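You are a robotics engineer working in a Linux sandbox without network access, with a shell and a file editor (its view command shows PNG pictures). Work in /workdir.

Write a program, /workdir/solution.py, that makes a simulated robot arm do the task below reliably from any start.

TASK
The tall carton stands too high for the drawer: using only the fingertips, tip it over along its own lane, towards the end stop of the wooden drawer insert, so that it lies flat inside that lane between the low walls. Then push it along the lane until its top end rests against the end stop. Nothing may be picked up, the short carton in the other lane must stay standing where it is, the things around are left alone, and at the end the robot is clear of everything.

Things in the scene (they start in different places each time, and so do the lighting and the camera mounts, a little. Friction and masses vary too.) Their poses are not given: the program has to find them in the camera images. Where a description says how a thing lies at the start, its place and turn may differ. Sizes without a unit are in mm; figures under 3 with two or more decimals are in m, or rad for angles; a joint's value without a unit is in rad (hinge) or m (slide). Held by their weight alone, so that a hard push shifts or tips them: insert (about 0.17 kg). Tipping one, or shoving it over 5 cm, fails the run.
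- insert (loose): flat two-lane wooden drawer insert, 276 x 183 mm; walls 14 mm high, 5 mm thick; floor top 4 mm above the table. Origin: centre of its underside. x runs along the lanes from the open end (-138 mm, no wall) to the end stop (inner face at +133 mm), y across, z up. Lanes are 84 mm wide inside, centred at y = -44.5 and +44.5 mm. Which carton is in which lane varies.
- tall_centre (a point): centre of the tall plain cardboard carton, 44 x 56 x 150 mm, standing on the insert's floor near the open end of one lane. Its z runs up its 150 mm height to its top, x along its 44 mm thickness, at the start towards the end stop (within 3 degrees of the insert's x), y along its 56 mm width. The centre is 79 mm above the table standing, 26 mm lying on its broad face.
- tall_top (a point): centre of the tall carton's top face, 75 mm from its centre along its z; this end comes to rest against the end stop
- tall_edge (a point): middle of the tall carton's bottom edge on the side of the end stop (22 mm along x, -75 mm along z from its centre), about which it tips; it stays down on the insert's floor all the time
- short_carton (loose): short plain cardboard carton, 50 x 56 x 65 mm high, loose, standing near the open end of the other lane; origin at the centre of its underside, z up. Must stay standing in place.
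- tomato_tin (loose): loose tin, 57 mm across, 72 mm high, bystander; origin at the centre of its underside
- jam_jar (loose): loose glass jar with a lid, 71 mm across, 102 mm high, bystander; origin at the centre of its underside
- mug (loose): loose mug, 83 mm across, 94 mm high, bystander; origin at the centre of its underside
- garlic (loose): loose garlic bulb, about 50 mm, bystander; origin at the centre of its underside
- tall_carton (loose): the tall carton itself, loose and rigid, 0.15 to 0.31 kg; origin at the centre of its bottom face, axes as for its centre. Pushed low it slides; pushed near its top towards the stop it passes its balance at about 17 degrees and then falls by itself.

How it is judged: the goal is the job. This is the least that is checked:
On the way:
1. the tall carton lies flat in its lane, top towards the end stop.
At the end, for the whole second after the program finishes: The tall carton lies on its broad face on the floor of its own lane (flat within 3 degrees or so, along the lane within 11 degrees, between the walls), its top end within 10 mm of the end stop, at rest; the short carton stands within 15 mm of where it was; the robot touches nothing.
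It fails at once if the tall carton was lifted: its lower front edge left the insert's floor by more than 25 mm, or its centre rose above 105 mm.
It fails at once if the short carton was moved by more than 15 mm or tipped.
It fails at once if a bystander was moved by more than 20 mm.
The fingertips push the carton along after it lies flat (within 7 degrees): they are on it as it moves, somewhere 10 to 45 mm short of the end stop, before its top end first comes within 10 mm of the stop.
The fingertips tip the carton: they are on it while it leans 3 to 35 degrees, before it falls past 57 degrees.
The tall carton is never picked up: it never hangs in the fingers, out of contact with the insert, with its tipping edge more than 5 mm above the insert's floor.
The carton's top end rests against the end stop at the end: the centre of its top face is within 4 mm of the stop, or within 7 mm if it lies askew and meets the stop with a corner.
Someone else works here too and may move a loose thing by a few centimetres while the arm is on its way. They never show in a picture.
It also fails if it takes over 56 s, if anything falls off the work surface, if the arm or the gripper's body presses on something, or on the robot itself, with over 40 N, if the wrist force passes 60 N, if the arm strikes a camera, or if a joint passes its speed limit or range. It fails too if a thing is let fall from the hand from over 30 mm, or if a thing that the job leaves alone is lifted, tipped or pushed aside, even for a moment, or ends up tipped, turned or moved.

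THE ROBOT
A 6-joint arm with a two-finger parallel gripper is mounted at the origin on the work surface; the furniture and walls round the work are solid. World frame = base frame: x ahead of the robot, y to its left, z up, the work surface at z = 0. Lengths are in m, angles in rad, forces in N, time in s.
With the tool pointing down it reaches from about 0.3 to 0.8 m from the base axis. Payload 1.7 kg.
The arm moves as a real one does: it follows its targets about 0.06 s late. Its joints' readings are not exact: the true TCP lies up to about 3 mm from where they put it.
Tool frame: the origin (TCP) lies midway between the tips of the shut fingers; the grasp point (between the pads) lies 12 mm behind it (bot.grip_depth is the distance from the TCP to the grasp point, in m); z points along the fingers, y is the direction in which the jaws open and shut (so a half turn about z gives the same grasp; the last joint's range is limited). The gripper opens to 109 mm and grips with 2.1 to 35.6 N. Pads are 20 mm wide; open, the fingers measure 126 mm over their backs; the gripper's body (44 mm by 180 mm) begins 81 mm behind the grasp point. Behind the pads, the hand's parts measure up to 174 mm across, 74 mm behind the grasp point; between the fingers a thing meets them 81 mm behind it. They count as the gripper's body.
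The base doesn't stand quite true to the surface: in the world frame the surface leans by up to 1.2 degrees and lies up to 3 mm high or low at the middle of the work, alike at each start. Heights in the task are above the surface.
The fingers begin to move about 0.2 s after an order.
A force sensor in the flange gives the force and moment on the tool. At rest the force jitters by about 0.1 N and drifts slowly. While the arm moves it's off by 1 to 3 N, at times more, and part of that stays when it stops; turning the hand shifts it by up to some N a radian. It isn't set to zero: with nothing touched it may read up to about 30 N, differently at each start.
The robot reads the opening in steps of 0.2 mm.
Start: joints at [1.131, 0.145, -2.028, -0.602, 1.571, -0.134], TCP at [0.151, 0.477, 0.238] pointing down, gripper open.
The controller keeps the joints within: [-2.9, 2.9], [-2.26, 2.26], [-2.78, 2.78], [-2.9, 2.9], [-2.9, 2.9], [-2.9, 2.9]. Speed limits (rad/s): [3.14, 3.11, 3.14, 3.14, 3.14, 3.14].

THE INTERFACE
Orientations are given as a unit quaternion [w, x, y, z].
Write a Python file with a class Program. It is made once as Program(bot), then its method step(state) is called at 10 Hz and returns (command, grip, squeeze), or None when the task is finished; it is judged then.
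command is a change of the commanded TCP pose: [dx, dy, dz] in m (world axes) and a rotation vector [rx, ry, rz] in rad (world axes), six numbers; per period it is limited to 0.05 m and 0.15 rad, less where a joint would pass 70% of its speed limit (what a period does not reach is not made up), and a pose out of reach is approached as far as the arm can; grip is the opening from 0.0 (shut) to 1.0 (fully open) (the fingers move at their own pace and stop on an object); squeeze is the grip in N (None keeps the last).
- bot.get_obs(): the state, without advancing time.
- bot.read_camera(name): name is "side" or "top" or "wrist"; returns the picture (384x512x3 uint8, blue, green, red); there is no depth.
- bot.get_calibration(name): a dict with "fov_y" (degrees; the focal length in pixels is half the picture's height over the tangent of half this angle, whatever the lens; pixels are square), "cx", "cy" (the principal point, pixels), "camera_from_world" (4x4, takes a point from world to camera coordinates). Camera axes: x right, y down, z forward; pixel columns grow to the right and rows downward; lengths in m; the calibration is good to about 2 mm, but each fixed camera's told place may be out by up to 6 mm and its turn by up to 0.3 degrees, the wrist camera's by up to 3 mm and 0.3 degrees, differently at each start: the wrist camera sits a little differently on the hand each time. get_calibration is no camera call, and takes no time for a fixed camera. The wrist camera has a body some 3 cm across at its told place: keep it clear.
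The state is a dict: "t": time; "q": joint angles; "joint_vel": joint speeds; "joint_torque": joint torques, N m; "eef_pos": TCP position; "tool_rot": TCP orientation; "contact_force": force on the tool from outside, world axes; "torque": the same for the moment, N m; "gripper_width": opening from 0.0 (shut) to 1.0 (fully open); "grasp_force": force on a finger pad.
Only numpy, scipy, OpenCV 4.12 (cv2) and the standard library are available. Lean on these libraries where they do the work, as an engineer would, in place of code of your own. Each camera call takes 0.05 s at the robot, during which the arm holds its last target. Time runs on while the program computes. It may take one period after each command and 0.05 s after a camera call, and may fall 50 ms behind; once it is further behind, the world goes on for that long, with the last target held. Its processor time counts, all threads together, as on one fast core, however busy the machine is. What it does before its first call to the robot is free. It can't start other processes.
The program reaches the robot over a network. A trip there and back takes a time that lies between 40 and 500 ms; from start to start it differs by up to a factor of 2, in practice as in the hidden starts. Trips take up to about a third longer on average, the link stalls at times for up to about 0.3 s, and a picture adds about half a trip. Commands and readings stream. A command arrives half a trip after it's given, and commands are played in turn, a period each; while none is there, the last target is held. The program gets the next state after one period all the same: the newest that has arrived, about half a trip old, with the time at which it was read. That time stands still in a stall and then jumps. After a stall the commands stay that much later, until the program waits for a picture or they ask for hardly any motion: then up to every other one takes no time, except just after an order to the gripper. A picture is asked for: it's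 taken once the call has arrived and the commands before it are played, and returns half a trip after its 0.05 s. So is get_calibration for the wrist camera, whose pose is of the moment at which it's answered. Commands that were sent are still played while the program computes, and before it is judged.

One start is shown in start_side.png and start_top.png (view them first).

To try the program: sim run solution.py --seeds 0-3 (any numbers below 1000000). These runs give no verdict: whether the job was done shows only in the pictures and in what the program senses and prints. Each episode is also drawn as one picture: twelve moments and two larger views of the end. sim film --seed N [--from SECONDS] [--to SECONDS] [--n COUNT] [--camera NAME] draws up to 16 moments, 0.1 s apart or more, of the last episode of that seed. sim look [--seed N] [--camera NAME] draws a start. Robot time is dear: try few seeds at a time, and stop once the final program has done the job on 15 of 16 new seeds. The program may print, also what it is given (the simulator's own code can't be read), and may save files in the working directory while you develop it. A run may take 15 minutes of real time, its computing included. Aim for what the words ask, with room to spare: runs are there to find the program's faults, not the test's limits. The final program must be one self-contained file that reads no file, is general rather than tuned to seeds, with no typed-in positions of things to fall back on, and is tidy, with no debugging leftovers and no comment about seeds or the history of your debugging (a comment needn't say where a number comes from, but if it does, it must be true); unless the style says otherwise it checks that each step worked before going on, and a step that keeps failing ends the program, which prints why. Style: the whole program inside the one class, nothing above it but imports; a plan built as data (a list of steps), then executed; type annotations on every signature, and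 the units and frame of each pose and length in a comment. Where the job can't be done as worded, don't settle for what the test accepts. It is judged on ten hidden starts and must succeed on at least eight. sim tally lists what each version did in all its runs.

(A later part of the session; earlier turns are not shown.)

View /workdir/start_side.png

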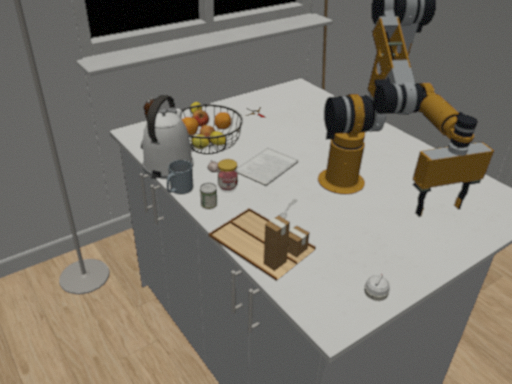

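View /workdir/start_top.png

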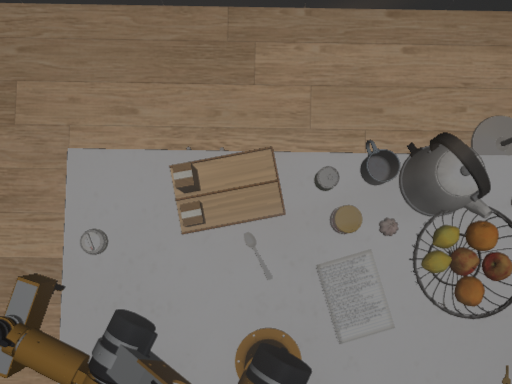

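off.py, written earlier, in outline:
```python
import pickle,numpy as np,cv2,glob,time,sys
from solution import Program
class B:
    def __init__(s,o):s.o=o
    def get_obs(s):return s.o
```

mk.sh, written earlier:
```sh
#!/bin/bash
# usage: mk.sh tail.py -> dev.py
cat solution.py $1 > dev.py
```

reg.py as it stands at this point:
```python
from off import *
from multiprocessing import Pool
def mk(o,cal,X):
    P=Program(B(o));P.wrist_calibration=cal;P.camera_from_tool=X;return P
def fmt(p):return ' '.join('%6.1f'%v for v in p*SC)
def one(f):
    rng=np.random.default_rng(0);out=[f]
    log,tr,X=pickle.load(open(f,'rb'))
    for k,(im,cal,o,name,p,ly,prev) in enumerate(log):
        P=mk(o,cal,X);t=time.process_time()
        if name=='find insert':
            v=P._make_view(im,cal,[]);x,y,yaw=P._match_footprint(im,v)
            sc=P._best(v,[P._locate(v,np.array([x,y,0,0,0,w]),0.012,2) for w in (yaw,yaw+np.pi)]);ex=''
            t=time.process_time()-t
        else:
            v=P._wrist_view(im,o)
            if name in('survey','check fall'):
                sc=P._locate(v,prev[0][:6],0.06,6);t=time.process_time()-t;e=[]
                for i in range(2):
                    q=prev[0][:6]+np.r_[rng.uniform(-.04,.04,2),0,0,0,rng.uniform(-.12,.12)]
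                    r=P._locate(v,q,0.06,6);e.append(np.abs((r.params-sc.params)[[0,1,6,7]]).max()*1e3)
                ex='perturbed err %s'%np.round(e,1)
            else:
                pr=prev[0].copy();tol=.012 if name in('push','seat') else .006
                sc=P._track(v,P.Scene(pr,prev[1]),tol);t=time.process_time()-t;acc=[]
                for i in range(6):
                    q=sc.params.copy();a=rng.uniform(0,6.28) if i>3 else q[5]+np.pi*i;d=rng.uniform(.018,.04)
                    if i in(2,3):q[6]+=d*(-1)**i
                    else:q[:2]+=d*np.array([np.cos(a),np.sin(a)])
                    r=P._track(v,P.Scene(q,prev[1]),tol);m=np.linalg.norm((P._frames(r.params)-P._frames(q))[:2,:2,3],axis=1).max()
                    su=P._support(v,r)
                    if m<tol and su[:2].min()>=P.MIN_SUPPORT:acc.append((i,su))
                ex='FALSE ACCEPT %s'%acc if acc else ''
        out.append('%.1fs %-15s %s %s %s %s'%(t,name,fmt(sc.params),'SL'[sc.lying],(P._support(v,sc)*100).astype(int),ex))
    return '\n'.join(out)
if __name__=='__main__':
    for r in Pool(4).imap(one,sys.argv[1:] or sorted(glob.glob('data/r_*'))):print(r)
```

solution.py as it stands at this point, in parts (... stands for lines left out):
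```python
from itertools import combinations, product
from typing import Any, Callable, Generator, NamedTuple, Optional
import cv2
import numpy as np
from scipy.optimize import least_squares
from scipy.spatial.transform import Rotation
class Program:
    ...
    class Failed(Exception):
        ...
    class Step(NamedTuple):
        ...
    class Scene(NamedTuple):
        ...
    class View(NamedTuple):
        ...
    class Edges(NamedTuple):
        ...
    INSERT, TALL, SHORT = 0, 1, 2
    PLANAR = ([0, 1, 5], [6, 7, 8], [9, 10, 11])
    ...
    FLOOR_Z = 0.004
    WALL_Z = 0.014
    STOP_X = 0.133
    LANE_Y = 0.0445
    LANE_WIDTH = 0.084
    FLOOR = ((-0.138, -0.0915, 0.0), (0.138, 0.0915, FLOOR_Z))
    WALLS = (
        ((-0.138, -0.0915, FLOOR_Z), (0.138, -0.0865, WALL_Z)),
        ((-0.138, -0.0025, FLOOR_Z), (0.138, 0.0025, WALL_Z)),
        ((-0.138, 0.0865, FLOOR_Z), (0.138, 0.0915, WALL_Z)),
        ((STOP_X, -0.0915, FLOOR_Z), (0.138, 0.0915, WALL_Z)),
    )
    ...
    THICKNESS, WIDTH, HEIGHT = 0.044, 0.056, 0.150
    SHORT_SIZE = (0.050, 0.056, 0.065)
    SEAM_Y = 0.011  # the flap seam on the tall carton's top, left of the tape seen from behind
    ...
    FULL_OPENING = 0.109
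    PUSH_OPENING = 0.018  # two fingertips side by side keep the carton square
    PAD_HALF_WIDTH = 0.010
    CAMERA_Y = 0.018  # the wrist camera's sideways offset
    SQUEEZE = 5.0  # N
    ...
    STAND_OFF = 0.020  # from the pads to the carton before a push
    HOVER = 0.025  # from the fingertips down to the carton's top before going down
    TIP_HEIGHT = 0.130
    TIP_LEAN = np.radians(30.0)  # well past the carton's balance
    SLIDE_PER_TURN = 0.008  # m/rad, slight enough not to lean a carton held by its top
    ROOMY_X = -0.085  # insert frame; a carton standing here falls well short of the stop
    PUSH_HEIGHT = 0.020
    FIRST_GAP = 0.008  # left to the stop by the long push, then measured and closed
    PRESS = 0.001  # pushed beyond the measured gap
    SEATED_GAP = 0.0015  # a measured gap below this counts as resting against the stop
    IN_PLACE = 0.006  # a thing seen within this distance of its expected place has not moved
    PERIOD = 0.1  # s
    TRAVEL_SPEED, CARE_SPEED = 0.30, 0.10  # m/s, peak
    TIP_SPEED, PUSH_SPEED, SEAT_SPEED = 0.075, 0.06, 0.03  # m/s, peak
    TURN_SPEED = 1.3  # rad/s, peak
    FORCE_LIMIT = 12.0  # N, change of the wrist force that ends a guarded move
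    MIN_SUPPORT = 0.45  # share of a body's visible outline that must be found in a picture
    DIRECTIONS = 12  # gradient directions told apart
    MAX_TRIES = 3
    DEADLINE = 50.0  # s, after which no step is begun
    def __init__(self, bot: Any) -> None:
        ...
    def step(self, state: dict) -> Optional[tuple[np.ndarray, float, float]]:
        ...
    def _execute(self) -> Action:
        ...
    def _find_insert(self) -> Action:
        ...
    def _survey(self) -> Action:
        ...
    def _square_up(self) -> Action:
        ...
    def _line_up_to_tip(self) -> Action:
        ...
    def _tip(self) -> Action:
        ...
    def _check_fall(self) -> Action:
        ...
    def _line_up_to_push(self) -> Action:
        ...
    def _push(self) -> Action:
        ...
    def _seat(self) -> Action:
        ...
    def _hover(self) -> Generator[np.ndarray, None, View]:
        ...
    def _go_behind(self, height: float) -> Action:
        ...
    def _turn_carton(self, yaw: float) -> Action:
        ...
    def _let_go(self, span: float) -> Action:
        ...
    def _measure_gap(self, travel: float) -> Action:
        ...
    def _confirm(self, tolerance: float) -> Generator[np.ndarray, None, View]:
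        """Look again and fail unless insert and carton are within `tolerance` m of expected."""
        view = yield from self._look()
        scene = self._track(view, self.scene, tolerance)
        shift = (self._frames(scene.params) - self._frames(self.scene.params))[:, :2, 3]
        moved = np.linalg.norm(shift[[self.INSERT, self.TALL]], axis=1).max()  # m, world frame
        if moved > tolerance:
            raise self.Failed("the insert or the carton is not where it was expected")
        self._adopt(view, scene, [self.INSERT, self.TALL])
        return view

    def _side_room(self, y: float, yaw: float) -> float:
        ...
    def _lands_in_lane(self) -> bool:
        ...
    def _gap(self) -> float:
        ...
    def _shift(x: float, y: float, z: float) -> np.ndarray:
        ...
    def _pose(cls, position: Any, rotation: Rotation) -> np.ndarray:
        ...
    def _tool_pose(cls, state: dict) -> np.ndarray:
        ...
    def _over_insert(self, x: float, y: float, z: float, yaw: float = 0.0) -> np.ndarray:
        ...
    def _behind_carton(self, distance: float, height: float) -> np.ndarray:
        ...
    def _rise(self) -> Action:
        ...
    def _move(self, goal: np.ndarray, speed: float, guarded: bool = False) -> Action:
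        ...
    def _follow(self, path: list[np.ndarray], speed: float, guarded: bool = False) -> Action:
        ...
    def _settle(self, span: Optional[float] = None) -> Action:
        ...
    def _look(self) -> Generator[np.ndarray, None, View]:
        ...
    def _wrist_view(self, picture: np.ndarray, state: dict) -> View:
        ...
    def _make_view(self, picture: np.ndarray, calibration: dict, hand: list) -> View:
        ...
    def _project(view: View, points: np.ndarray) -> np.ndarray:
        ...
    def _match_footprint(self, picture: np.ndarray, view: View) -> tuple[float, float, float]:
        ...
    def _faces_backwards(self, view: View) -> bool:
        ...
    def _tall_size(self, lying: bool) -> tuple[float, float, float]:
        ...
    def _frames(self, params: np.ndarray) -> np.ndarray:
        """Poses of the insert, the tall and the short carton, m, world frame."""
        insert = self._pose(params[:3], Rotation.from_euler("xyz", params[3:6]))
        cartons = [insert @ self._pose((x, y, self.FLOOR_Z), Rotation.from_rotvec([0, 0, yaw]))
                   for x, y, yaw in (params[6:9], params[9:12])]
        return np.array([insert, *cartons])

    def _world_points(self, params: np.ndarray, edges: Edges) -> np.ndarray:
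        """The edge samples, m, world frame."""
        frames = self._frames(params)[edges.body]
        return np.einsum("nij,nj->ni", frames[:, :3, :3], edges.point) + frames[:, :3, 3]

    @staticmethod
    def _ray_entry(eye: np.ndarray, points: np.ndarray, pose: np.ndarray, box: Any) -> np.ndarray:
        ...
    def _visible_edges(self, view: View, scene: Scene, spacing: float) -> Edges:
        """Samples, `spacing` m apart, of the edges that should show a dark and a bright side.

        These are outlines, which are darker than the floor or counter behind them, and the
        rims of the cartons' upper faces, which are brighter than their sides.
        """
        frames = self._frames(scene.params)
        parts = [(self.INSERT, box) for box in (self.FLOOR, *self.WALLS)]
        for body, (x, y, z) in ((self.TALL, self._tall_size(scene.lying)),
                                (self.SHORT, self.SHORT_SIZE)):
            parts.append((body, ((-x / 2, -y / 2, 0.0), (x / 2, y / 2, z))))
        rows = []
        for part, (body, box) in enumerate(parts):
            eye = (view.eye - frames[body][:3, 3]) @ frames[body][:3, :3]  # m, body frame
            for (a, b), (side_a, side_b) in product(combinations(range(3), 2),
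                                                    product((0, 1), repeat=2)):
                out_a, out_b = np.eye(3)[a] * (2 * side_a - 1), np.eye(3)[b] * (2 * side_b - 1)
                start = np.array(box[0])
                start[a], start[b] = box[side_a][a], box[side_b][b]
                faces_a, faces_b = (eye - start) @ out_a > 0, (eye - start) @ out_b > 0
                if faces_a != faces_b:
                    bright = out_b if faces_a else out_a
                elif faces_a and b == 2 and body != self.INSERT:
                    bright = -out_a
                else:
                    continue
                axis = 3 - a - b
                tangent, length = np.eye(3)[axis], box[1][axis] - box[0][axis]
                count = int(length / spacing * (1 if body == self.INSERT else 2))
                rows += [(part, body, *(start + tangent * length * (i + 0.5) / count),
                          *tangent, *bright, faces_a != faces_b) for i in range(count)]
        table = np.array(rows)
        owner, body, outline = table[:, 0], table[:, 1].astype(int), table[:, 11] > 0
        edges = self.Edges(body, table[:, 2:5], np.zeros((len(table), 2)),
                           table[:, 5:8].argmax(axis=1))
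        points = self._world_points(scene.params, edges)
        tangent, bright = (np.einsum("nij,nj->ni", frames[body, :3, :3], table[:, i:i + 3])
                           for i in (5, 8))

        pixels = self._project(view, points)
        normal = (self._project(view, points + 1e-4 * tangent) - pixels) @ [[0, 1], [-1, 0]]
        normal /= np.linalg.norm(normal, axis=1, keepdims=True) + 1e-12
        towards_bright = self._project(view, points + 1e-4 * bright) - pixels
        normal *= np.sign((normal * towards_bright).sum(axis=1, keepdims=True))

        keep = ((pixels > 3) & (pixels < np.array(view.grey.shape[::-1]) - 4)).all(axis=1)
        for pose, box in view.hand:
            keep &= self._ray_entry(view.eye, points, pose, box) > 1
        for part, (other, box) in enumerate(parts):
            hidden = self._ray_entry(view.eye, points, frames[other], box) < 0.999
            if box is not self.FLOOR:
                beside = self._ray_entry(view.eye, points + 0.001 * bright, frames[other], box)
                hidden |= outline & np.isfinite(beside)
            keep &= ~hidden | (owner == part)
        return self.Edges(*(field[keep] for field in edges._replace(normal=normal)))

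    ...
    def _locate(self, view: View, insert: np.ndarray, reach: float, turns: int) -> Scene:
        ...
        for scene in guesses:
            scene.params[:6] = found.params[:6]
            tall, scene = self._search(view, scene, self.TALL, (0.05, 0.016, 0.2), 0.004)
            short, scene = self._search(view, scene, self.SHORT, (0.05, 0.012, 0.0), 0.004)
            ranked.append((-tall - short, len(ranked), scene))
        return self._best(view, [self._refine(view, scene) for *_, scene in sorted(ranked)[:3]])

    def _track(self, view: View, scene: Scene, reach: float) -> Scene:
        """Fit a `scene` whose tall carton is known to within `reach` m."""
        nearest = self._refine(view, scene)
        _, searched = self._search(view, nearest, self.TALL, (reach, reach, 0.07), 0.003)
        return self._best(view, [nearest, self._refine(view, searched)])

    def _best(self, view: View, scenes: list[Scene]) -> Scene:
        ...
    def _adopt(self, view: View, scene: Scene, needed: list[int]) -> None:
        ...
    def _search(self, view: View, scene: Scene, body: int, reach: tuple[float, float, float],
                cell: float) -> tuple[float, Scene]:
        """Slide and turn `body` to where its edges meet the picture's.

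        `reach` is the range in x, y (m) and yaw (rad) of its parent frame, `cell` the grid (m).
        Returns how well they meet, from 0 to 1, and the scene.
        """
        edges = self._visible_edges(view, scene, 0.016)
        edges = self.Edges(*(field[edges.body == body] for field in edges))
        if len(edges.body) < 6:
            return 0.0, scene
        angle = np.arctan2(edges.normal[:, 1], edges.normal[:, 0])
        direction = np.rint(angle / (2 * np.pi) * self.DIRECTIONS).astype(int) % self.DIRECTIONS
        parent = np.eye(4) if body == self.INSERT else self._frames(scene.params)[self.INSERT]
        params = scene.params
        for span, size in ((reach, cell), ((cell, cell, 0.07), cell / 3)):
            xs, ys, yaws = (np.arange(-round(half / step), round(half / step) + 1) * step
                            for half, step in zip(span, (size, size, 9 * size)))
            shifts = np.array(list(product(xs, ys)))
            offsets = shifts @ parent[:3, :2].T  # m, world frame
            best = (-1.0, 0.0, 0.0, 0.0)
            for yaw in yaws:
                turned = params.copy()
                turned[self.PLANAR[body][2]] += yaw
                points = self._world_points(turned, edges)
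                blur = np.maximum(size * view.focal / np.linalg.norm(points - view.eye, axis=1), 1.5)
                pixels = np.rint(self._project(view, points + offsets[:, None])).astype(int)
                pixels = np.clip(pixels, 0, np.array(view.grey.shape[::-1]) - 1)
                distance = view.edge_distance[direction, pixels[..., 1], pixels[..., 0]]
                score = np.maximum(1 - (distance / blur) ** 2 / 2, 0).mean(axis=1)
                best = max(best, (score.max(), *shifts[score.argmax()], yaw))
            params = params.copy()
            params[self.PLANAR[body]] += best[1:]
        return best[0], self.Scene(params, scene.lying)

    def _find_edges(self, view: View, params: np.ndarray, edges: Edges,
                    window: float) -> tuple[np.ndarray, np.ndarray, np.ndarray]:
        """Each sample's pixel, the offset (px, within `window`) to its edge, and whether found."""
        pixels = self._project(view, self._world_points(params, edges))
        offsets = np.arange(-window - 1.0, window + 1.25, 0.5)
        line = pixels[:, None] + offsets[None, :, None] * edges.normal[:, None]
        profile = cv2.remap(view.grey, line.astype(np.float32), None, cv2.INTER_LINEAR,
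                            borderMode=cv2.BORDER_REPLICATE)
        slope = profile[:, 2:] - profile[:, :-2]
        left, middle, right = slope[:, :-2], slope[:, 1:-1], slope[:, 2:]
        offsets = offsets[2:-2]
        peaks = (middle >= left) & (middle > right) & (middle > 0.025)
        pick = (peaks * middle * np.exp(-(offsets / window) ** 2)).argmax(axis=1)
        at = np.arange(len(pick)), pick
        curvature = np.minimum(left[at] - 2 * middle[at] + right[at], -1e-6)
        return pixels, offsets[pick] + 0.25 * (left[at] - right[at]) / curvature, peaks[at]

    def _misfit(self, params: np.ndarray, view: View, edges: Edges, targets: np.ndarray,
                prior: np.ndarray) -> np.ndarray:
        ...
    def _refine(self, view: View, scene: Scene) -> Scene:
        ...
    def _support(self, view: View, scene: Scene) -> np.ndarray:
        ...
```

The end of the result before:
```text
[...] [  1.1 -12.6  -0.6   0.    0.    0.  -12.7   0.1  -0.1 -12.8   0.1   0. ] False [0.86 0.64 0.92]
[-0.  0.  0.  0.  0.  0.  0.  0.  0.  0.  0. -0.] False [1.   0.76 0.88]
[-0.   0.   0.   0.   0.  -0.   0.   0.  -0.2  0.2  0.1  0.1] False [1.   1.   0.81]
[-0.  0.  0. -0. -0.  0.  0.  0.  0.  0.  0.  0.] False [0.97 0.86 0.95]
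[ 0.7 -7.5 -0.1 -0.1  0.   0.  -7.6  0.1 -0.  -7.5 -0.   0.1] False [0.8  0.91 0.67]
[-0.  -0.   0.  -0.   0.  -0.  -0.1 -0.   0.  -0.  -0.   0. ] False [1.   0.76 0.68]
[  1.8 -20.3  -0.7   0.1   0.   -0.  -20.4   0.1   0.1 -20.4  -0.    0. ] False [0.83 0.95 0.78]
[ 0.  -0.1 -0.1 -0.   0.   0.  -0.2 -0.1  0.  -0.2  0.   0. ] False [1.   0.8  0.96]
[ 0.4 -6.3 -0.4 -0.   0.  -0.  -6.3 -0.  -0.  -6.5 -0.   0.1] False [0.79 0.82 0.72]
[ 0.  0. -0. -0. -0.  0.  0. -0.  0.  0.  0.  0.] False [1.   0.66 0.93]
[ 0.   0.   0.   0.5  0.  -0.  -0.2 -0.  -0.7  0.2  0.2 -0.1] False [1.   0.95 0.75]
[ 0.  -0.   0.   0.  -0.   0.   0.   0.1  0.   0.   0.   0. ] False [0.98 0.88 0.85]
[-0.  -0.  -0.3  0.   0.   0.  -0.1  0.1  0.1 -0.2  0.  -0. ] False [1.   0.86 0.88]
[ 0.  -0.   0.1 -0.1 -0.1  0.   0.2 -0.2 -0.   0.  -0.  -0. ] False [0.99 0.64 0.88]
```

```bash
cd /workdir; python3 - <<'E'
s=open('solution.py').read()
def rep(a,b):
    global s
    assert a in s,a
    s=s.replace(a,b)
def between(a,b,new):
    global s
    i=s.index(a);j=s.index(b,i) if b else len(s)
    s=s[:i]+new+s[j:]
between('    def _track(','    def _best','''    def _track(self, view: View, scene: Scene) -> Scene:
        """Fit a known `scene` again, allowing that the tall carton has slid along its lane."""
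        nearest = self._refine(view, scene)
        _, searched = self._search(view, nearest, self.TALL, (0.045, 0.012, 0.07), 0.003)
        return self._best(view, [nearest, self._refine(view, searched)])

''')
rep("self._track(view, self.scene, tolerance)","self._track(view, self.scene)")
between('        angle = np.arctan2(edges.normal','    def _find_edges','''        # Edges along each axis count alike, or the long ones would outvote the ends.
        weights = 1 / np.maximum(np.bincount(edges.axis), 6)[edges.axis]
        weights /= weights.sum()
        angle = np.arctan2(edges.normal[:, 1], edges.normal[:, 0])
        direction = np.rint(angle / (2 * np.pi) * self.DIRECTIONS).astype(int) % self.DIRECTIONS
        parent = np.eye(4) if body == self.INSERT else self._frames(scene.params)[self.INSERT]
        rows, columns = view.grey.shape
        params = scene.params.copy()
        for span, size in ((reach, cell), ((cell, cell, 0.07), cell / 3)):
            xs, ys, yaws = (np.arange(-round(half / step), round(half / step) + 1) * step
                            for half, step in zip(span, (size, size, 12 * size)))
            shifts = np.array(list(product(xs, ys)))
            # What each shift adds to a point's homogeneous pixel.
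            moves = (view.projection[:, :3] @ parent[:3, :2] @ shifts.T).astype(np.float32)
            best = (-1.0, 0.0, 0.0, 0.0)
            for yaw in yaws:
                turned = params.copy()
                turned[self.PLANAR[body][2]] += yaw
                seen = (view.projection[:, :3] @ self._world_points(turned, edges).T
                        + view.projection[:, 3:]).astype(np.float32)
                blur = np.maximum(size * view.focal / seen[2], 1.5)  # px
                u, v, depth = seen[:, None, :] + moves[:, :, None]
                distance = view.edge_distance[direction,
                                              np.clip(v / depth + 0.5, 0, rows - 1).astype(int),
                                              np.clip(u / depth + 0.5, 0, columns - 1).astype(int)]
                score = np.maximum(1 - (distance / blur) ** 2 / 2, 0) @ weights
                best = max(best, (score.max(), *shifts[score.argmax()], yaw))
            params[self.PLANAR[body]] += best[1:]
        return best[0], self.Scene(params, scene.lying)

''')
between('''        insert = self._pose(params[:3], Rotation.from_euler("xyz"''','    def _world_points','''        frames = np.tile(np.eye(4), (3, 1, 1))
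        angles = [params[3:6], (0.0, 0.0, params[8]), (0.0, 0.0, params[11])]
        frames[:, :3, :3] = Rotation.from_euler("xyz", angles).as_matrix()
        frames[:, :3, 3] = params[:3], (*params[6:8], self.FLOOR_Z), (*params[9:11], self.FLOOR_Z)
        frames[1:] = frames[self.INSERT] @ frames[1:]
        return frames

''')
rep('''        rows = []
        for part''','''        rows, unit = [], np.eye(3)
        for part''')
rep("np.eye(3)[a] * (2 * side_a - 1), np.eye(3)[b] *","unit[a] * (2 * side_a - 1), unit[b] *")
between('''                tangent, length = np.eye(3)''','        owner, body, outline','''                length = box[1][axis] - box[0][axis]  # m
                count = int(length / spacing * (1 if body == self.INSERT else 2))
                samples = np.tile([part, body, *start, *unit[axis], *bright, faces_a != faces_b],
                                  (count, 1))
                samples[:, 2 + axis] += (np.arange(count) + 0.5) * length / max(count, 1)
                rows.append(samples)
        table = np.vstack(rows)
''')
open('solution.py','w').write(s)
E
sed -i 's/prev\[1\]),tol)/prev[1]))/g' reg.py
cat > reg2.py <<'E'
from off import *
rng=np.random.default_rng(1)
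for i,(im,cal,o,X,p) in enumerate(pickle.load(open('keep.pkl','rb'))):
    P=Program(B(o));P.wrist_calibration=cal;P.camera_from_tool=X;v=P._wrist_view(im,o)
    if i%2: sc=P._track(v,P.Scene(p+.001,False));e=np.abs((sc.params-p)*SC).max()
    else:
        e=[]
        for k in range(3):
            sc=P._locate(v,p[:6]+np.r_[rng.uniform(-.045,.045,2),rng.uniform(-.01,.005),rng.uniform(-.012,.012,2),rng.uniform(-.1,.1)],.06,6);d=(sc.params-p)*SC;d[8]=(d[8]+90)%180-90;e.append(np.abs(d).max())
    print(np.round(e,1),sc.lying,P._support(v,sc))
E
export OMP_NUM_THREADS=1 OPENBLAS_NUM_THREADS=1; python3 reg2.py > o2 & python3 reg.py; wait; cat o2
```

```text
data/r_397_261.pkl
2.6s find insert      397.8  261.8   -2.2   -0.3    1.1  281.3  -82.1   48.8   91.1  -98.0  -45.0    0.5 S [100  95  77] 
1.5s survey           405.9  258.5    0.1    0.3    1.0  281.4  -82.2   49.1   91.0  -98.6  -45.0    0.4 S [100  95  69] perturbed err [0. 0.]
0.4s square up        405.2  259.3    0.6    0.3    0.7  281.4  -80.2   48.6  -88.2  -97.4  -45.5    0.2 S [98 85 95] 
0.4s square up        401.6  258.5   -0.4    0.1    0.9  281.4  -81.4   48.0  -87.5  -97.4  -45.5    0.2 S [ 99 100   0] 
0.4s square up        405.3  259.2    0.5    0.3    0.7  281.4  -86.8   43.6   -0.4  -97.4  -45.6    0.4 S [100  83  75] 
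0.4s line up to tip   404.7  259.0   -0.4    0.2    0.6  281.5  -86.3   43.8   -0.2  -97.3  -45.5    0.3 S [100  70  97] 
1.0s check fall       405.8  257.9    0.6    0.2    1.1  281.3    7.2   45.5   -0.3  -98.7  -45.6    0.1 L [100  85  83] perturbed err [0. 0.]
0.3s line up to push  404.8  258.0   -0.7    0.3    0.9  281.2    7.7   45.3   -0.4  -98.1  -45.7    0.3 L [ 97 100  88] 
0.4s line up to push  404.5  257.3   -0.8   -0.1    1.1  281.2    7.3   45.0   -0.3  -98.5  -45.8    0.2 L [ 96 100 100] 
0.3s push             405.7  257.0    0.4    0.1    1.0  281.2   47.4   45.4    0.4  -98.2  -45.7   -0.0 L [100  89   0] 
0.4s seat             406.0  255.6    0.6    0.2    1.1  281.0   57.6   45.4    0.4  -98.2  -45.7   -0.0 L [100  85   0] 
data/r_411_258.pkl
2.5s find insert      411.8  258.5   -1.8   -0.1    0.8  280.7 -105.8   47.8    1.1 -104.6  -42.6    1.7 S [100  93  86] 
1.3s survey           409.4  261.9    0.6    0.5    0.9  281.0 -106.1   47.7    1.5 -104.7  -42.7    2.1 S [100 100  80] perturbed err [0. 0.]
0.4s square up        407.9  262.5   -0.3    0.4    1.0  281.0 -104.6   47.2    2.1 -103.2  -43.1    2.3 S [100  70  68] 
0.4s line up to tip   407.6  262.1   -0.4    0.4    0.8  281.0 -104.3   47.3    2.1 -103.3  -43.0    2.4 S [100  70  69] 
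1.2s check fall       408.7  262.1    0.9    0.5    0.8  280.9  -11.9   52.4    2.1 -104.3  -42.9    1.7 L [100  85  74] perturbed err [0. 0.]
0.4s line up to push  407.2  261.9   -0.9    0.3    0.8  280.9  -11.7   52.0    2.1 -103.6  -43.3    2.2 L [ 86 100  88] 
1.3s check fall       408.8  261.8    1.0    0.6    0.8  281.0  -11.9   52.4    2.1 -104.4  -42.8    1.6 L [100  80  73] perturbed err [0. 0.]
0.4s line up to push  407.2  262.2   -0.6    0.4    0.8  280.9  -11.3   52.1    2.2 -103.2  -43.3    2.2 L [ 84 100  88] 
0.4s line up to push  406.8  261.5   -0.6    0.2    0.9  280.9  -11.7   52.1    2.2 -103.8  -43.3    2.2 L [ 96  82 100] 
0.4s push             408.5  260.9    0.3    0.2    0.9  281.0   47.2   48.8    0.6 -103.9  -43.2    2.2 L [100  92   0] 
0.4s seat             408.7  259.8    0.4    0.2    0.9  280.7   57.6   48.9    0.6 -103.9  -43.2    2.2 L [100 100   0] 
[0.4 0.3 0.4] False [1.   0.97 0.89]
0.1 False [0.94 0.9  0.88]
[0.8 0.7 0.7] False [1.   0.94 1.  ]
0.1 False [1.   0.96 0.92]
[0.4 0.5 0.5] False [1.   1.   0.89]
0.2 False [1.   0.88 0.96]
[0.8 0.7 0.6] False [1. 1. 1.]
0.1 False [0.98 0.83 0.97]
[0.2 0.2 0.1] False [1.   0.89 0.9 ]
0.1 False [0.99 0.56 0.71]
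[0.3 0.2 0.1] False [1.   0.64 0.92]
0.0 False [1.   0.76 0.88]
[0.2 0.1 0.2] False [1.   0.97 0.81]
0.0 False [0.97 0.86 0.95]
[0.1 0.1 0.1] False [1.   0.91 0.67]
0.1 False [1.   0.76 0.68]
[0.2 0.2 0.2] False [1.   0.95 0.78]
0.2 False [1.   0.8  0.96]
[0.2 0.1 0.2] False [1.   0.82 0.72]
0.0 False [1.   0.66 0.93]
[0.9 0.7 0.8] False [1.   0.95 0.75]
0.1 False [0.98 0.88 0.85]
[14.1  0.3  0.4] False [1.   0.86 0.88]
0.2 False [0.99 0.64 0.88]
```

```bash
cd /workdir; python3 - <<'E'
s=open('solution.py').read()
def rep(a,b):
    global s
    assert a in s,a
    s=s.replace(a,b)
rep('''        for pose, box in view.hand:
''','''        keep &= (body == self.INSERT) | (np.abs(edges.point[:, 1]) > self.TAPE_HALF_WIDTH)
        for pose, box in view.hand:
''')
rep('''    SEAM_Y = ''','''    TAPE_HALF_WIDTH = 0.009  # the pale tape interrupts the edges that it crosses
    SEAM_Y = ''')
open('solution.py','w').write(s)
E
sed -i 's/e.append(np.abs(d).max())/e.append(np.abs(d).max());np.abs(d).max()>2 and print("BAD",d,P._support(v,sc))/; s/range(3)/range(6)/' reg2.py
export OMP_NUM_THREADS=1 OPENBLAS_NUM_THREADS=1; python3 reg2.py
```

```text
[0.4 0.4 0.4 0.3 0.4 0.3] False [1.   0.97 0.89]
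0.1 False [0.95 0.97 0.97]
[0.8 0.8 0.7 0.8 0.8 0.7] False [1.   0.83 1.  ]
0.1 False [1.   0.95 0.92]
[0.5 0.5 0.5 0.5 0.5 0.5] False [1.   1.   0.89]
0.1 False [1.   1.   0.96]
[0.7 0.6 0.7 0.6 0.7 0.6] False [1. 1. 1.]
0.2 False [0.98 0.9  1.  ]
[0.1 0.1 0.1 0.1 0.2 0.1] False [1.   0.97 1.  ]
0.1 False [0.99 0.83 1.  ]
[0.2 0.2 0.1 0.1 0.1 0.2] False [1.   0.9  0.92]
0.1 False [1.   0.96 0.96]
[0.2 0.2 0.2 0.2 0.2 0.2] False [1.   1.   0.81]
0.1 False [0.97 0.93 0.97]
[0.1 0.1 0.1 0.1 0.1 0.1] False [1.   0.86 0.67]
0.1 False [1. 1. 1.]
[0.3 0.3 0.3 0.2 0.2 0.2] False [1.   0.93 0.69]
0.1 False [1.   1.   0.96]
[0.1 0.1 0.1 0.2 0.2 0.2] False [1.   0.75 0.72]
0.0 False [0.99 0.67 0.96]
[0.7 0.8 0.8 0.7 0.8 0.9] False [1.   0.95 0.75]
0.0 False [0.98 0.97 0.93]
[0.3 0.4 0.3 0.3 0.4 0.4] False [1.   0.93 0.89]
0.2 False [0.99 0.9  0.96]
```

```bash
cd /workdir; cat >> t_dev.py <<'E'
    def _hover(s):
        v=yield from super()._hover()
        if not s.scene.lying:
            try: print('   backwards:',s._faces_backwards(v))
            except s.Failed as e: print('   ',e)
        return v
E
./mk.sh t_dev.py; sim run dev.py --seeds 36,38,26,20,28,44
```

```text
seed 36: ran (33.79 s, 1.96 s of it while the program computed)
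  peaks (forces smoothed over 0.04 s; joint_speed as a share of its limit): {'wrist_N': 2.65, 'joint_speed': 0.42}
  printed:
      0.3 find insert      427.0  216.9   -3.1   -0.1    0.7  265.8  -81.7   45.8   91.5  -95.1  -46.3    0.9 S [99 90 66]
      5.0 survey           429.9  221.2   -2.4    0.2    0.7  265.9  -82.3   45.9   91.6  -94.8  -45.8   -0.4 S [100  96  88]
      6.8 square up        429.4  222.4   -1.4    0.1    0.6  265.8  -80.4   45.2  -87.6  -93.8  -46.3    0.0 S [100 100  93]
       backwards: False
      8.4 square up        429.0  222.1   -2.9    0.1    0.7  265.8  -81.7   45.5  -87.2  -94.4  -46.2   -0.4 S [97 93 95]
     15.1 square up        429.1  222.2   -1.4   -0.0   -0.1  265.9  -82.8   42.6   -0.2  -93.3  -46.2   -0.0 S [100  53  93]
       backwards: False
     16.4 line up to tip   428.7  222.3   -1.7   -0.0   -0.1  266.0  -82.7   42.8   -0.1  -93.2  -46.3    0.0 S [100 100  96]
     20.1 check fall       429.9  220.8   -1.8   -0.1    0.8  265.7    9.2   43.6   -0.3  -94.6  -46.2   -0.2 L [100  99  87]
     22.3 line up to push  428.6  221.9   -2.6    0.1    0.5  265.7    9.4   43.5   -0.4  -94.2  -46.4   -0.1 L [91 94 96]
     23.6 line up to push  428.2  221.3   -2.7   -0.4    0.9  265.7    8.7   43.1   -0.5  -94.9  -46.5   -0.2 L [ 93 100 100]
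     27.4 push             429.8  220.9   -2.3    0.4    0.7  265.8   50.1   44.3    0.0  -94.9  -46.5   -0.2 L [99 89  0]
     32.3 seat             429.7  219.8   -2.2    0.5    0.7  265.6   57.7   44.1    0.0  -94.9  -46.5   -0.2 L [99 85  0]
    Done: the carton lies flat, measured 0.3 mm from the stop.
seed 38: ran (33.47 s, 1.86 s of it while the program computed)
  peaks (forces smoothed over 0.04 s; joint_speed as a share of its limit): {'wrist_N': 2.8, 'joint_speed': 0.42}
  printed:
      0.3 find insert      424.3  246.9   -1.7   -0.1    0.3  273.3  -66.9  -36.6   93.5  -96.9   44.4   -2.3 S [99 73 94]
      4.7 survey           422.9  246.3    0.2    0.0    0.9  273.2  -66.9  -36.7   93.9  -97.4   44.1   -2.0 S [100  75  80]
      6.4 square up        421.5  246.5   -0.0    0.3    0.9  273.3  -65.8  -36.0  -86.7  -96.3   44.8   -1.7 S [100  95  96]
       backwards: True
      9.9 square up        421.5  244.2    0.3    0.1    0.9  273.2  -65.9  -37.2  -85.7  -96.9   44.4   -1.8 S [100  75  86]
     15.2 square up        421.7  246.0    0.6    0.1    0.6  273.3  -79.2  -46.2    0.1  -96.5   44.7   -1.8 S [97 51 96]
       backwards: False
     16.4 line up to tip   421.5  245.5    0.2    0.0    0.7  273.4  -79.8  -46.3    0.2  -97.0   44.6   -1.9 S [98 66 92]
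     20.3 check fall       423.3  246.0    1.0    0.3    0.9  273.3   15.2  -47.1    0.4  -97.0   44.3   -2.1 L [100  97  72]
     22.2 line up to push  421.3  245.5    0.2    0.7    1.0  273.4   15.2  -46.6    0.6  -96.6   45.1   -1.6 L [100 100  89]
     23.5 line up to push  421.1  245.6   -0.1    0.9    0.9  273.4   15.3  -46.5    0.6  -96.7   45.4   -2.1 L [ 98 100 100]
     27.0 push             423.1  245.2    1.1    0.6    0.9  273.4   47.6  -47.5   -0.1  -96.7   45.4   -2.1 L [100  77   0]
     32.0 seat             423.5  243.8    0.9    0.5    0.9  273.6   57.6  -47.4   -0.2  -96.7   45.4   -2.1 L [100  75   0]
    Done: the carton lies flat, measured 0.4 mm from the stop.
seed 26: ran (37.91 s, 2.43 s of it while the program computed)
  peaks (forces smoothed over 0.04 s; joint_speed as a share of its limit): {'wrist_N': 3.47, 'joint_speed': 0.42}
  printed:
      0.3 find insert      356.9  247.1   -3.7   -0.2    1.0  275.2  -76.4  -46.8  104.4  -95.2   41.9   -0.3 S [100  90  91]
      4.8 survey           365.3  245.6    0.3    0.2    1.1  275.2  -76.6  -46.8  104.9  -94.9   41.9   -1.0 S [100  90  88]
      6.5 square up        363.8  245.7    0.5    0.5    1.0  275.2  -75.4  -46.0  -75.1  -94.0   42.3   -0.6 S [ 97 100  96]
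       backwards: True
     10.1 square up        360.9  243.1   -0.2   -0.2    1.0  275.2  -75.5  -47.3  -74.7  -94.0   42.2   -0.7 S [ 98 100 100]
    'square up' failed: the insert or the carton is not where it was expected.
     17.6 survey           365.4  245.7    0.6    0.3    1.1  275.1  -91.2  -47.9    1.0  -94.8   41.8   -0.7 S [100  95  88]
     19.2 square up        363.6  245.7    0.3    0.3    1.0  275.2  -89.9  -47.5    0.8  -93.7   42.1   -0.7 S [100 100 100]
       backwards: False
     20.6 line up to tip   363.3  245.5    0.1    0.2    0.8  275.1  -89.5  -47.7    0.9  -93.8   42.0   -0.9 S [100  83  58]
     24.3 check fall       366.0  245.6    1.1    0.4    1.1  275.2    3.7  -46.9    0.9  -94.9   41.9   -0.9 L [100  96  88]
     26.2 line up to push  363.3  244.6    0.0    0.8    1.2  275.2    3.8  -46.4    1.1  -94.4   42.6   -0.5 L [100 100  90]
     27.5 line up to push  363.0  244.8   -0.2    1.0    0.9  275.2    4.4  -46.3    1.0  -93.8   42.9   -1.1 L [100 100 100]
     31.5 push             366.0  244.6    1.4    0.4    1.0  275.2   46.6  -48.5   -0.1  -93.8   42.9   -1.1 L [100 100   0]
     36.5 seat             366.4  243.7    1.3    1.0    1.0  275.4   57.5  -49.0   -0.6  -93.8   42.9   -1.1 L [100  74   0]
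    Done: the carton lies flat, measured 0.5 mm from the stop.
seed 20: ran (24.84 s, 1.73 s of it while the program computed)
  peaks (forces smoothed over 0.04 s; joint_speed as a share of its limit): {'wrist_N': 3.68, 'joint_speed': 0.39}
  printed:
      0.3 find insert      421.3  144.9   -0.3   -0.4    0.3  270.7  -94.7  -48.4    2.2  -91.3   43.8   -1.0 S [100  66  80]
      4.9 survey           426.7  153.6    0.2    0.4    1.3  270.6  -95.9  -48.1    2.4  -91.7   44.0   -1.1 S [100 100  63]
      6.7 square up        425.5  154.1   -1.0    0.4    1.2  270.7  -95.3  -47.5    2.1  -91.3   44.6   -1.4 S [100 100  93]
       backwards: False
      8.0 line up to tip   425.3  154.2   -1.1    0.3    1.2  270.7  -95.0  -47.8    2.1  -91.1   44.4   -1.4 S [100  94  93]
     11.6 check fall       427.0  153.3    0.6    0.4    1.2  270.8    0.2  -45.1    2.5  -91.9   44.3   -1.1 L [100  86  74]
     13.6 line up to push  425.1  152.6   -1.0    0.6    1.2  270.8    0.4  -44.8    2.7  -91.7   45.0   -1.0 L [100 100 100]
     15.0 line up to push  424.7  152.5   -1.4    0.5    1.2  270.7    0.5  -44.8    2.7  -91.7   45.2   -1.1 L [ 98 100  83]
     18.8 push             426.3  152.3    0.7    1.1    1.2  270.8   49.4  -48.3   -0.4  -91.7   45.2   -1.1 L [100  83   0]
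     23.4 seat             426.3  151.3    0.1    2.0    1.4  271.0   59.7  -48.6    0.0  -91.7   45.2   -1.1 L [100  66   0]
    Done: the carton lies flat, measured -1.7 mm from the stop.
seed 28: ran (24.46 s, 1.7 s of it while the program computed)
  peaks (forces smoothed over 0.04 s; joint_speed as a share of its limit): {'wrist_N': 2.12, 'joint_speed': 0.28}
  printed:
      0.3 find insert      439.5  200.0   -3.2   -0.3    0.8  258.5  -95.5   47.1    1.7 -106.5  -46.2    1.8 S [100  93  69]
      4.9 survey           443.3  192.8   -2.4   -0.1    0.7  258.2  -95.8   47.2    1.2 -106.6  -45.7    1.4 S [100  93  68]
      6.5 square up        443.3  194.6   -1.1   -0.2    0.5  258.2  -93.1   46.6    2.0 -104.8  -46.2    1.6 S [ 98 100  96]
       backwards: False
      7.7 line up to tip   442.5  194.1   -2.2   -0.2    0.4  258.2  -93.6   46.7    2.1 -105.2  -46.2    1.5 S [100 100  96]
     11.4 check fall       443.0  192.1   -2.0   -0.2    0.7  258.0   -0.3   52.0    1.6 -106.6  -45.9    1.6 L [100  98  73]
     13.3 line up to push  442.9  193.9   -2.5   -0.4    0.6  258.0    0.2   51.4    1.6 -105.6  -46.7    1.6 L [ 92 100  97]
     14.6 line up to push  442.3  192.8   -2.5   -0.6    0.8  258.0   -0.7   51.4    1.8 -106.5  -46.6    1.5 L [ 98  77 100]
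     18.4 push             443.6  192.2   -2.4   -0.0    0.7  258.1   51.2   49.4   -0.2 -106.5  -46.6    1.5 L [100  95   0]
     23.0 seat             443.4  191.2   -2.5    0.1    0.6  257.8   57.6   49.5   -0.1 -106.5  -46.6    1.5 L [99 83  0]
    Done: the carton lies flat, measured 0.4 mm from the stop.
seed 44: ran (24.3 s, 1.67 s of it while the program computed)
  peaks (forces smoothed over 0.04 s; joint_speed as a share of its limit): {'wrist_N': 5.08, 'joint_speed': 0.31}
  printed:
      0.3 find insert      353.8  249.2   -5.9    0.0    0.9  281.9  -92.6   45.1   -1.0 -102.9  -42.1   -0.1 S [100  88 100]
      4.5 survey           352.9  251.2    1.8    0.2    1.1  281.8  -92.8   45.6   -1.2 -103.1  -41.8   -0.4 S [100  92  85]
      6.0 square up        352.3  252.5    1.7    0.2    0.8  281.9  -89.7   45.2   -0.8 -101.1  -42.1   -0.1 S [ 98 100  93]
       backwards: False
      7.3 line up to tip   351.9  251.5    0.9    0.1    0.7  281.9  -89.8   45.4   -0.8 -101.5  -42.0   -0.2 S [100 100  96]
     10.9 check fall       353.0  250.9    2.3    0.1    1.2  281.8    1.8   45.7   -0.8 -103.1  -41.7   -0.4 L [100  97  86]
     12.9 line up to push  352.4  251.1    1.1    0.2    1.0  281.7    2.8   45.4   -0.8 -101.9  -42.2   -0.3 L [ 90 100  96]
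     14.2 line up to push  352.0  249.8    0.2   -0.3    1.4  281.8    2.0   45.1   -0.8 -102.7  -42.2   -0.5 L [ 98 100 100]
     18.1 push             353.2  250.2    2.4    0.2    1.2  281.8   48.6   46.5   -0.1 -102.7  -42.2   -0.5 L [100  77   0]
     22.9 seat             353.3  248.8    2.1    0.3    1.2  281.5   57.5   46.0   -0.1 -102.7  -42.2   -0.5 L [100  90   0]
    Done: the carton lies flat, measured 0.5 mm from the stop.
seed 20 drawn, picture: /workdir/pics/film_21_20.png
seed 26 drawn, picture: /workdir/pics/film_21_26.png
seed 28 drawn, picture: /workdir/pics/film_21_28.png
seed 36 drawn, picture: /workdir/pics/film_21_36.png
seed 38 drawn, picture: /workdir/pics/film_21_38.png
seed 44 drawn, picture: /workdir/pics/film_21_44.png
6 run
```

```bash
cd /workdir; cat > show2.py <<'E'
from off import *
T=[]
for a in sys.argv[1:]:
    f,k,x,y=a.split(':');log,tr,X=pickle.load(open('data/r_%s.pkl'%f,'rb'));im,cal,o,name,p,ly,prev=log[int(k)];x=int(x);y=int(y)
    P=Program(B(o));P.wrist_calibration=cal;P.camera_from_tool=X
    a=draw(P,P._wrist_view(im,o),im,P.Scene(p,ly),3)[0][3*y:3*y+750,3*x:3*x+990].copy();cv2.putText(a,name,(5,20),0,.7,(255,0,0),2);T.append(a)
cv2.imwrite('m.png',np.vstack([np.hstack(T[i:i+2]) for i in range(0,len(T),2)]))
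E
ls data/r_*; python3 show2.py 421_144:-1:100:60 421_144:-2:100:60 427_216:4:90:0 424_246:4:0:0
```

View /workdir/m.png

```bash
cd /workdir; sim film --seed 26 --from 10 --to 14.5 --n 12 --camera wrist
```

```text
data/r_353_249.pkl
data/r_356_247.pkl
data/r_397_261.pkl
data/r_411_258.pkl
data/r_421_144.pkl
data/r_424_246.pkl
data/r_426_216.pkl
data/r_439_200.pkl
Traceback (most recent call last):
  File "/workdir/show2.py", line 4, in <module>
    f,k,x,y=a.split(':');log,tr,X=pickle.load(open('data/r_%s.pkl'%f,'rb'));im,cal,o,name,p,ly,prev=log[int(k)];x=int(x);y=int(y)
                                              ~~~~^^^^^^^^^^^^^^^^^^^^^^^^
FileNotFoundError: [Errno 2] No such file or directory: 'data/r_427_216.pkl'
```

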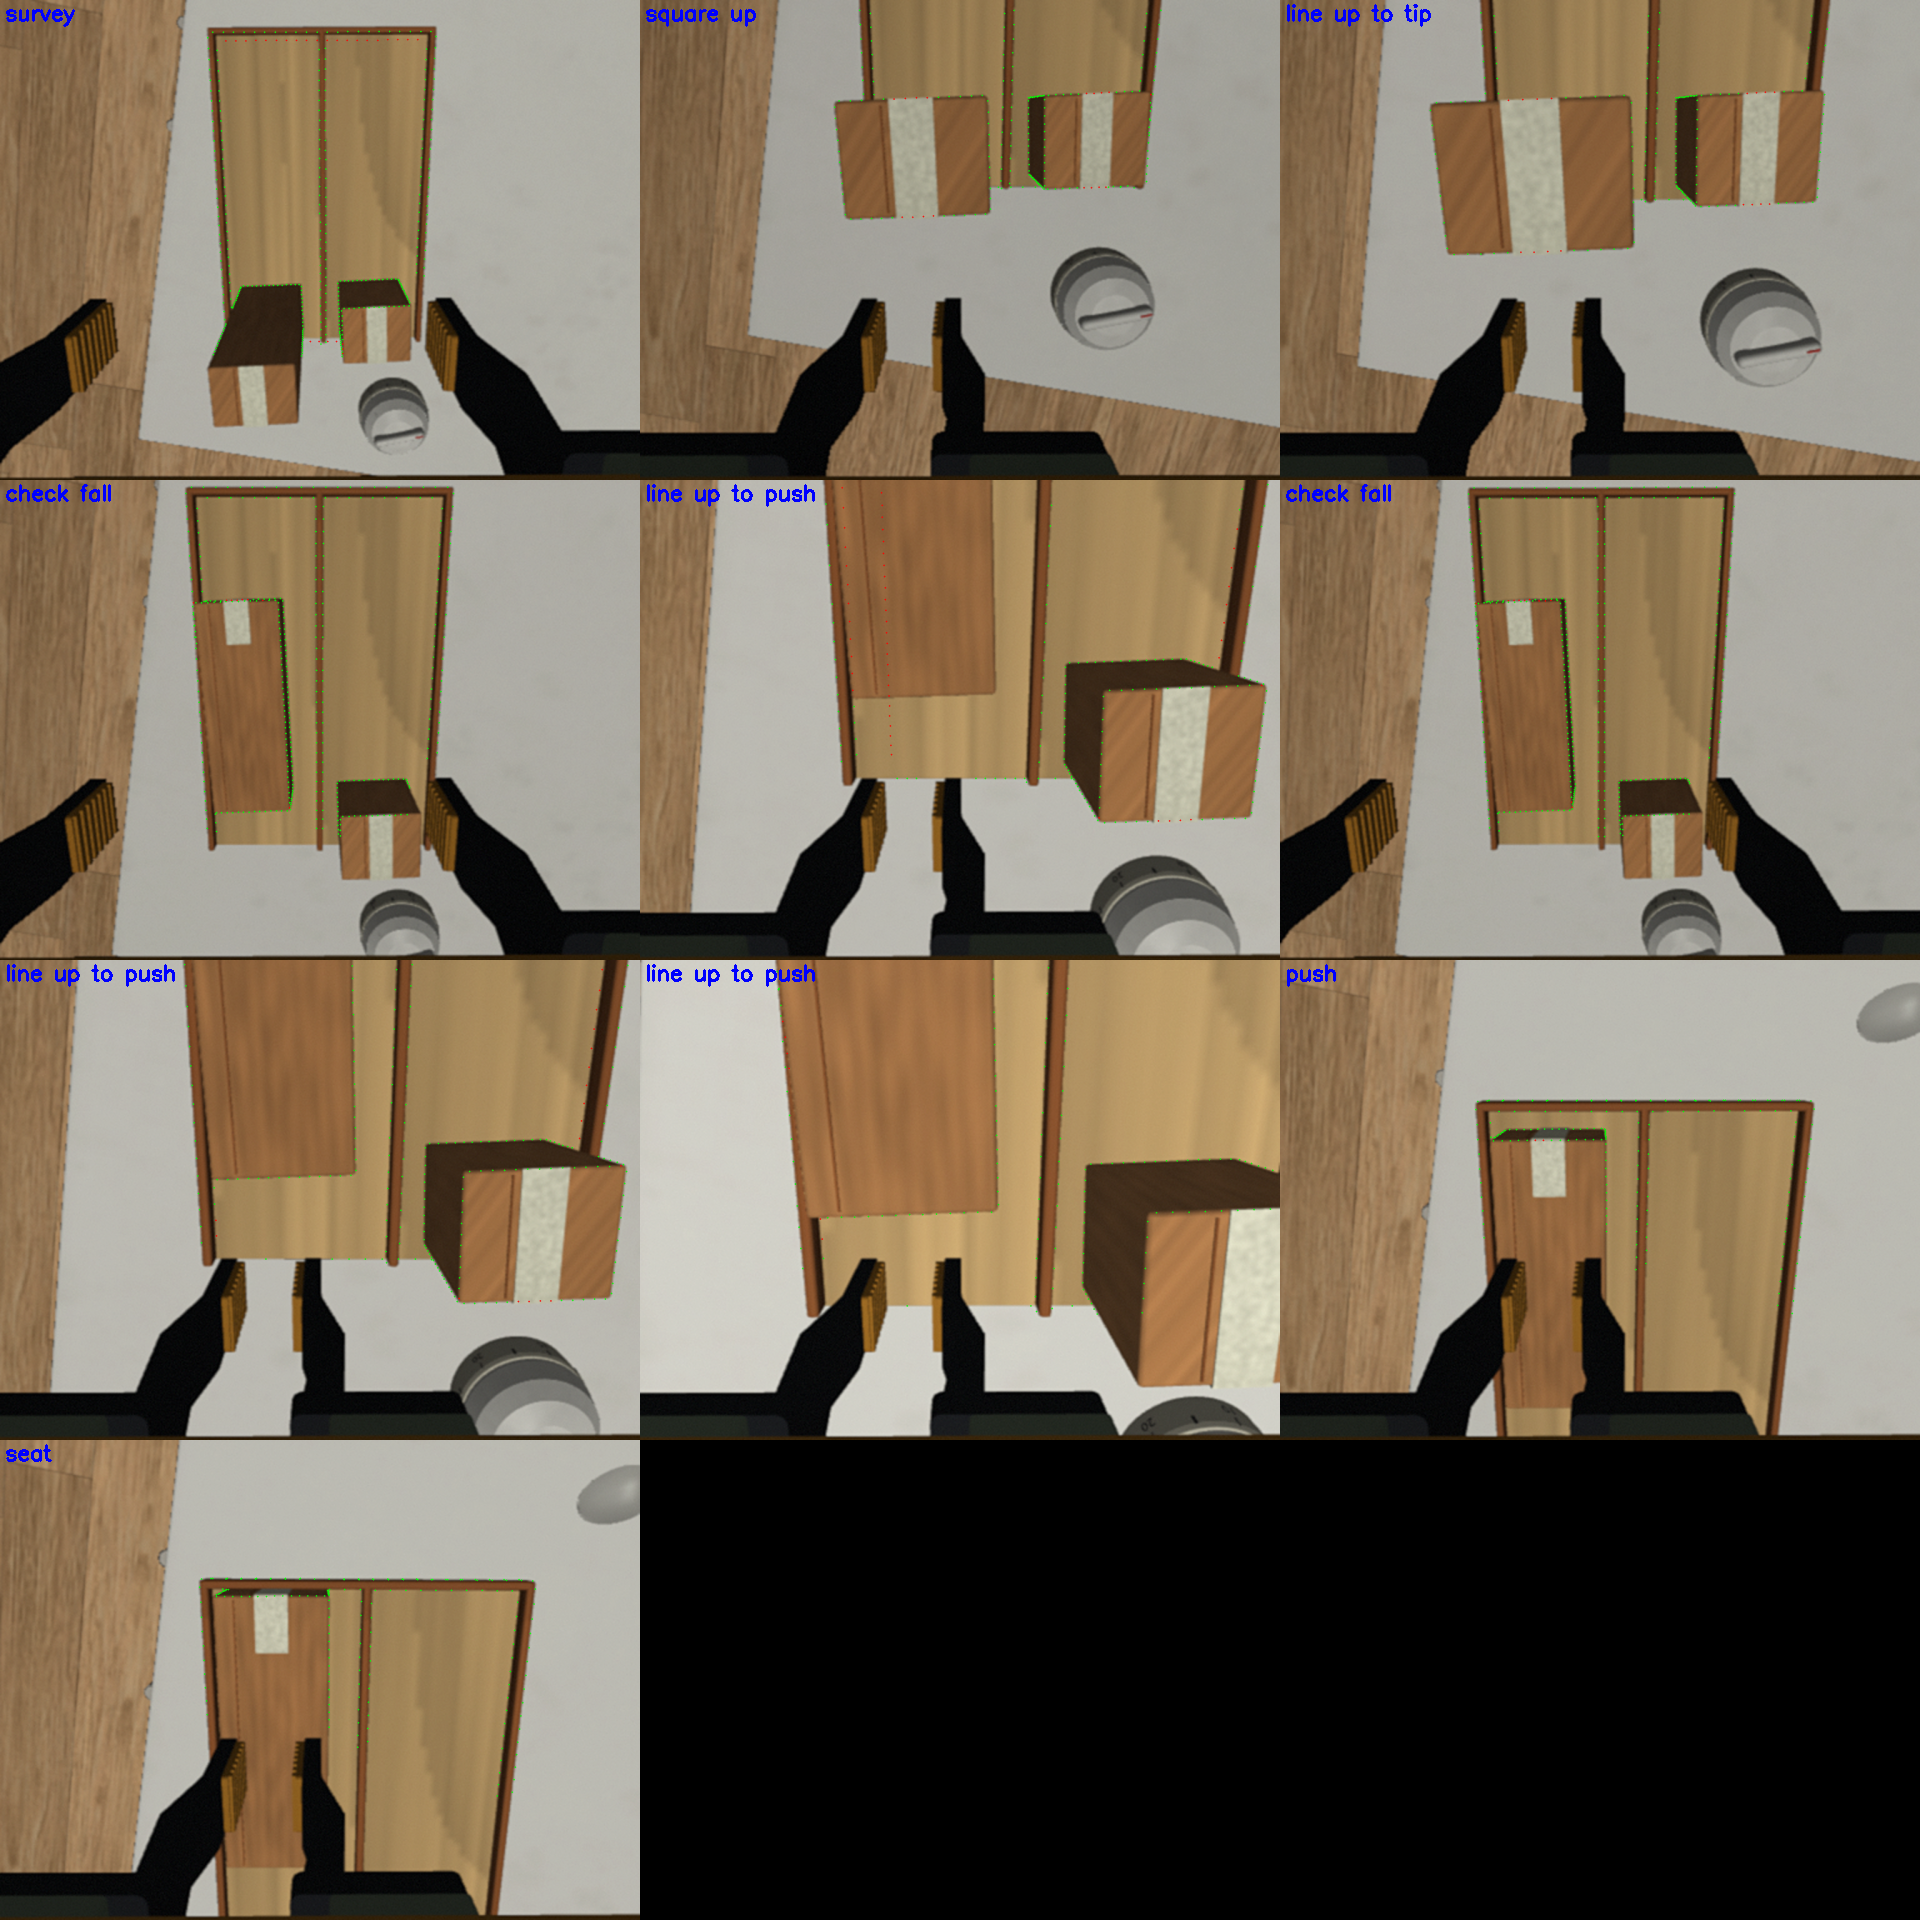

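```text
picture: /workdir/pics/part_0_26.png
```

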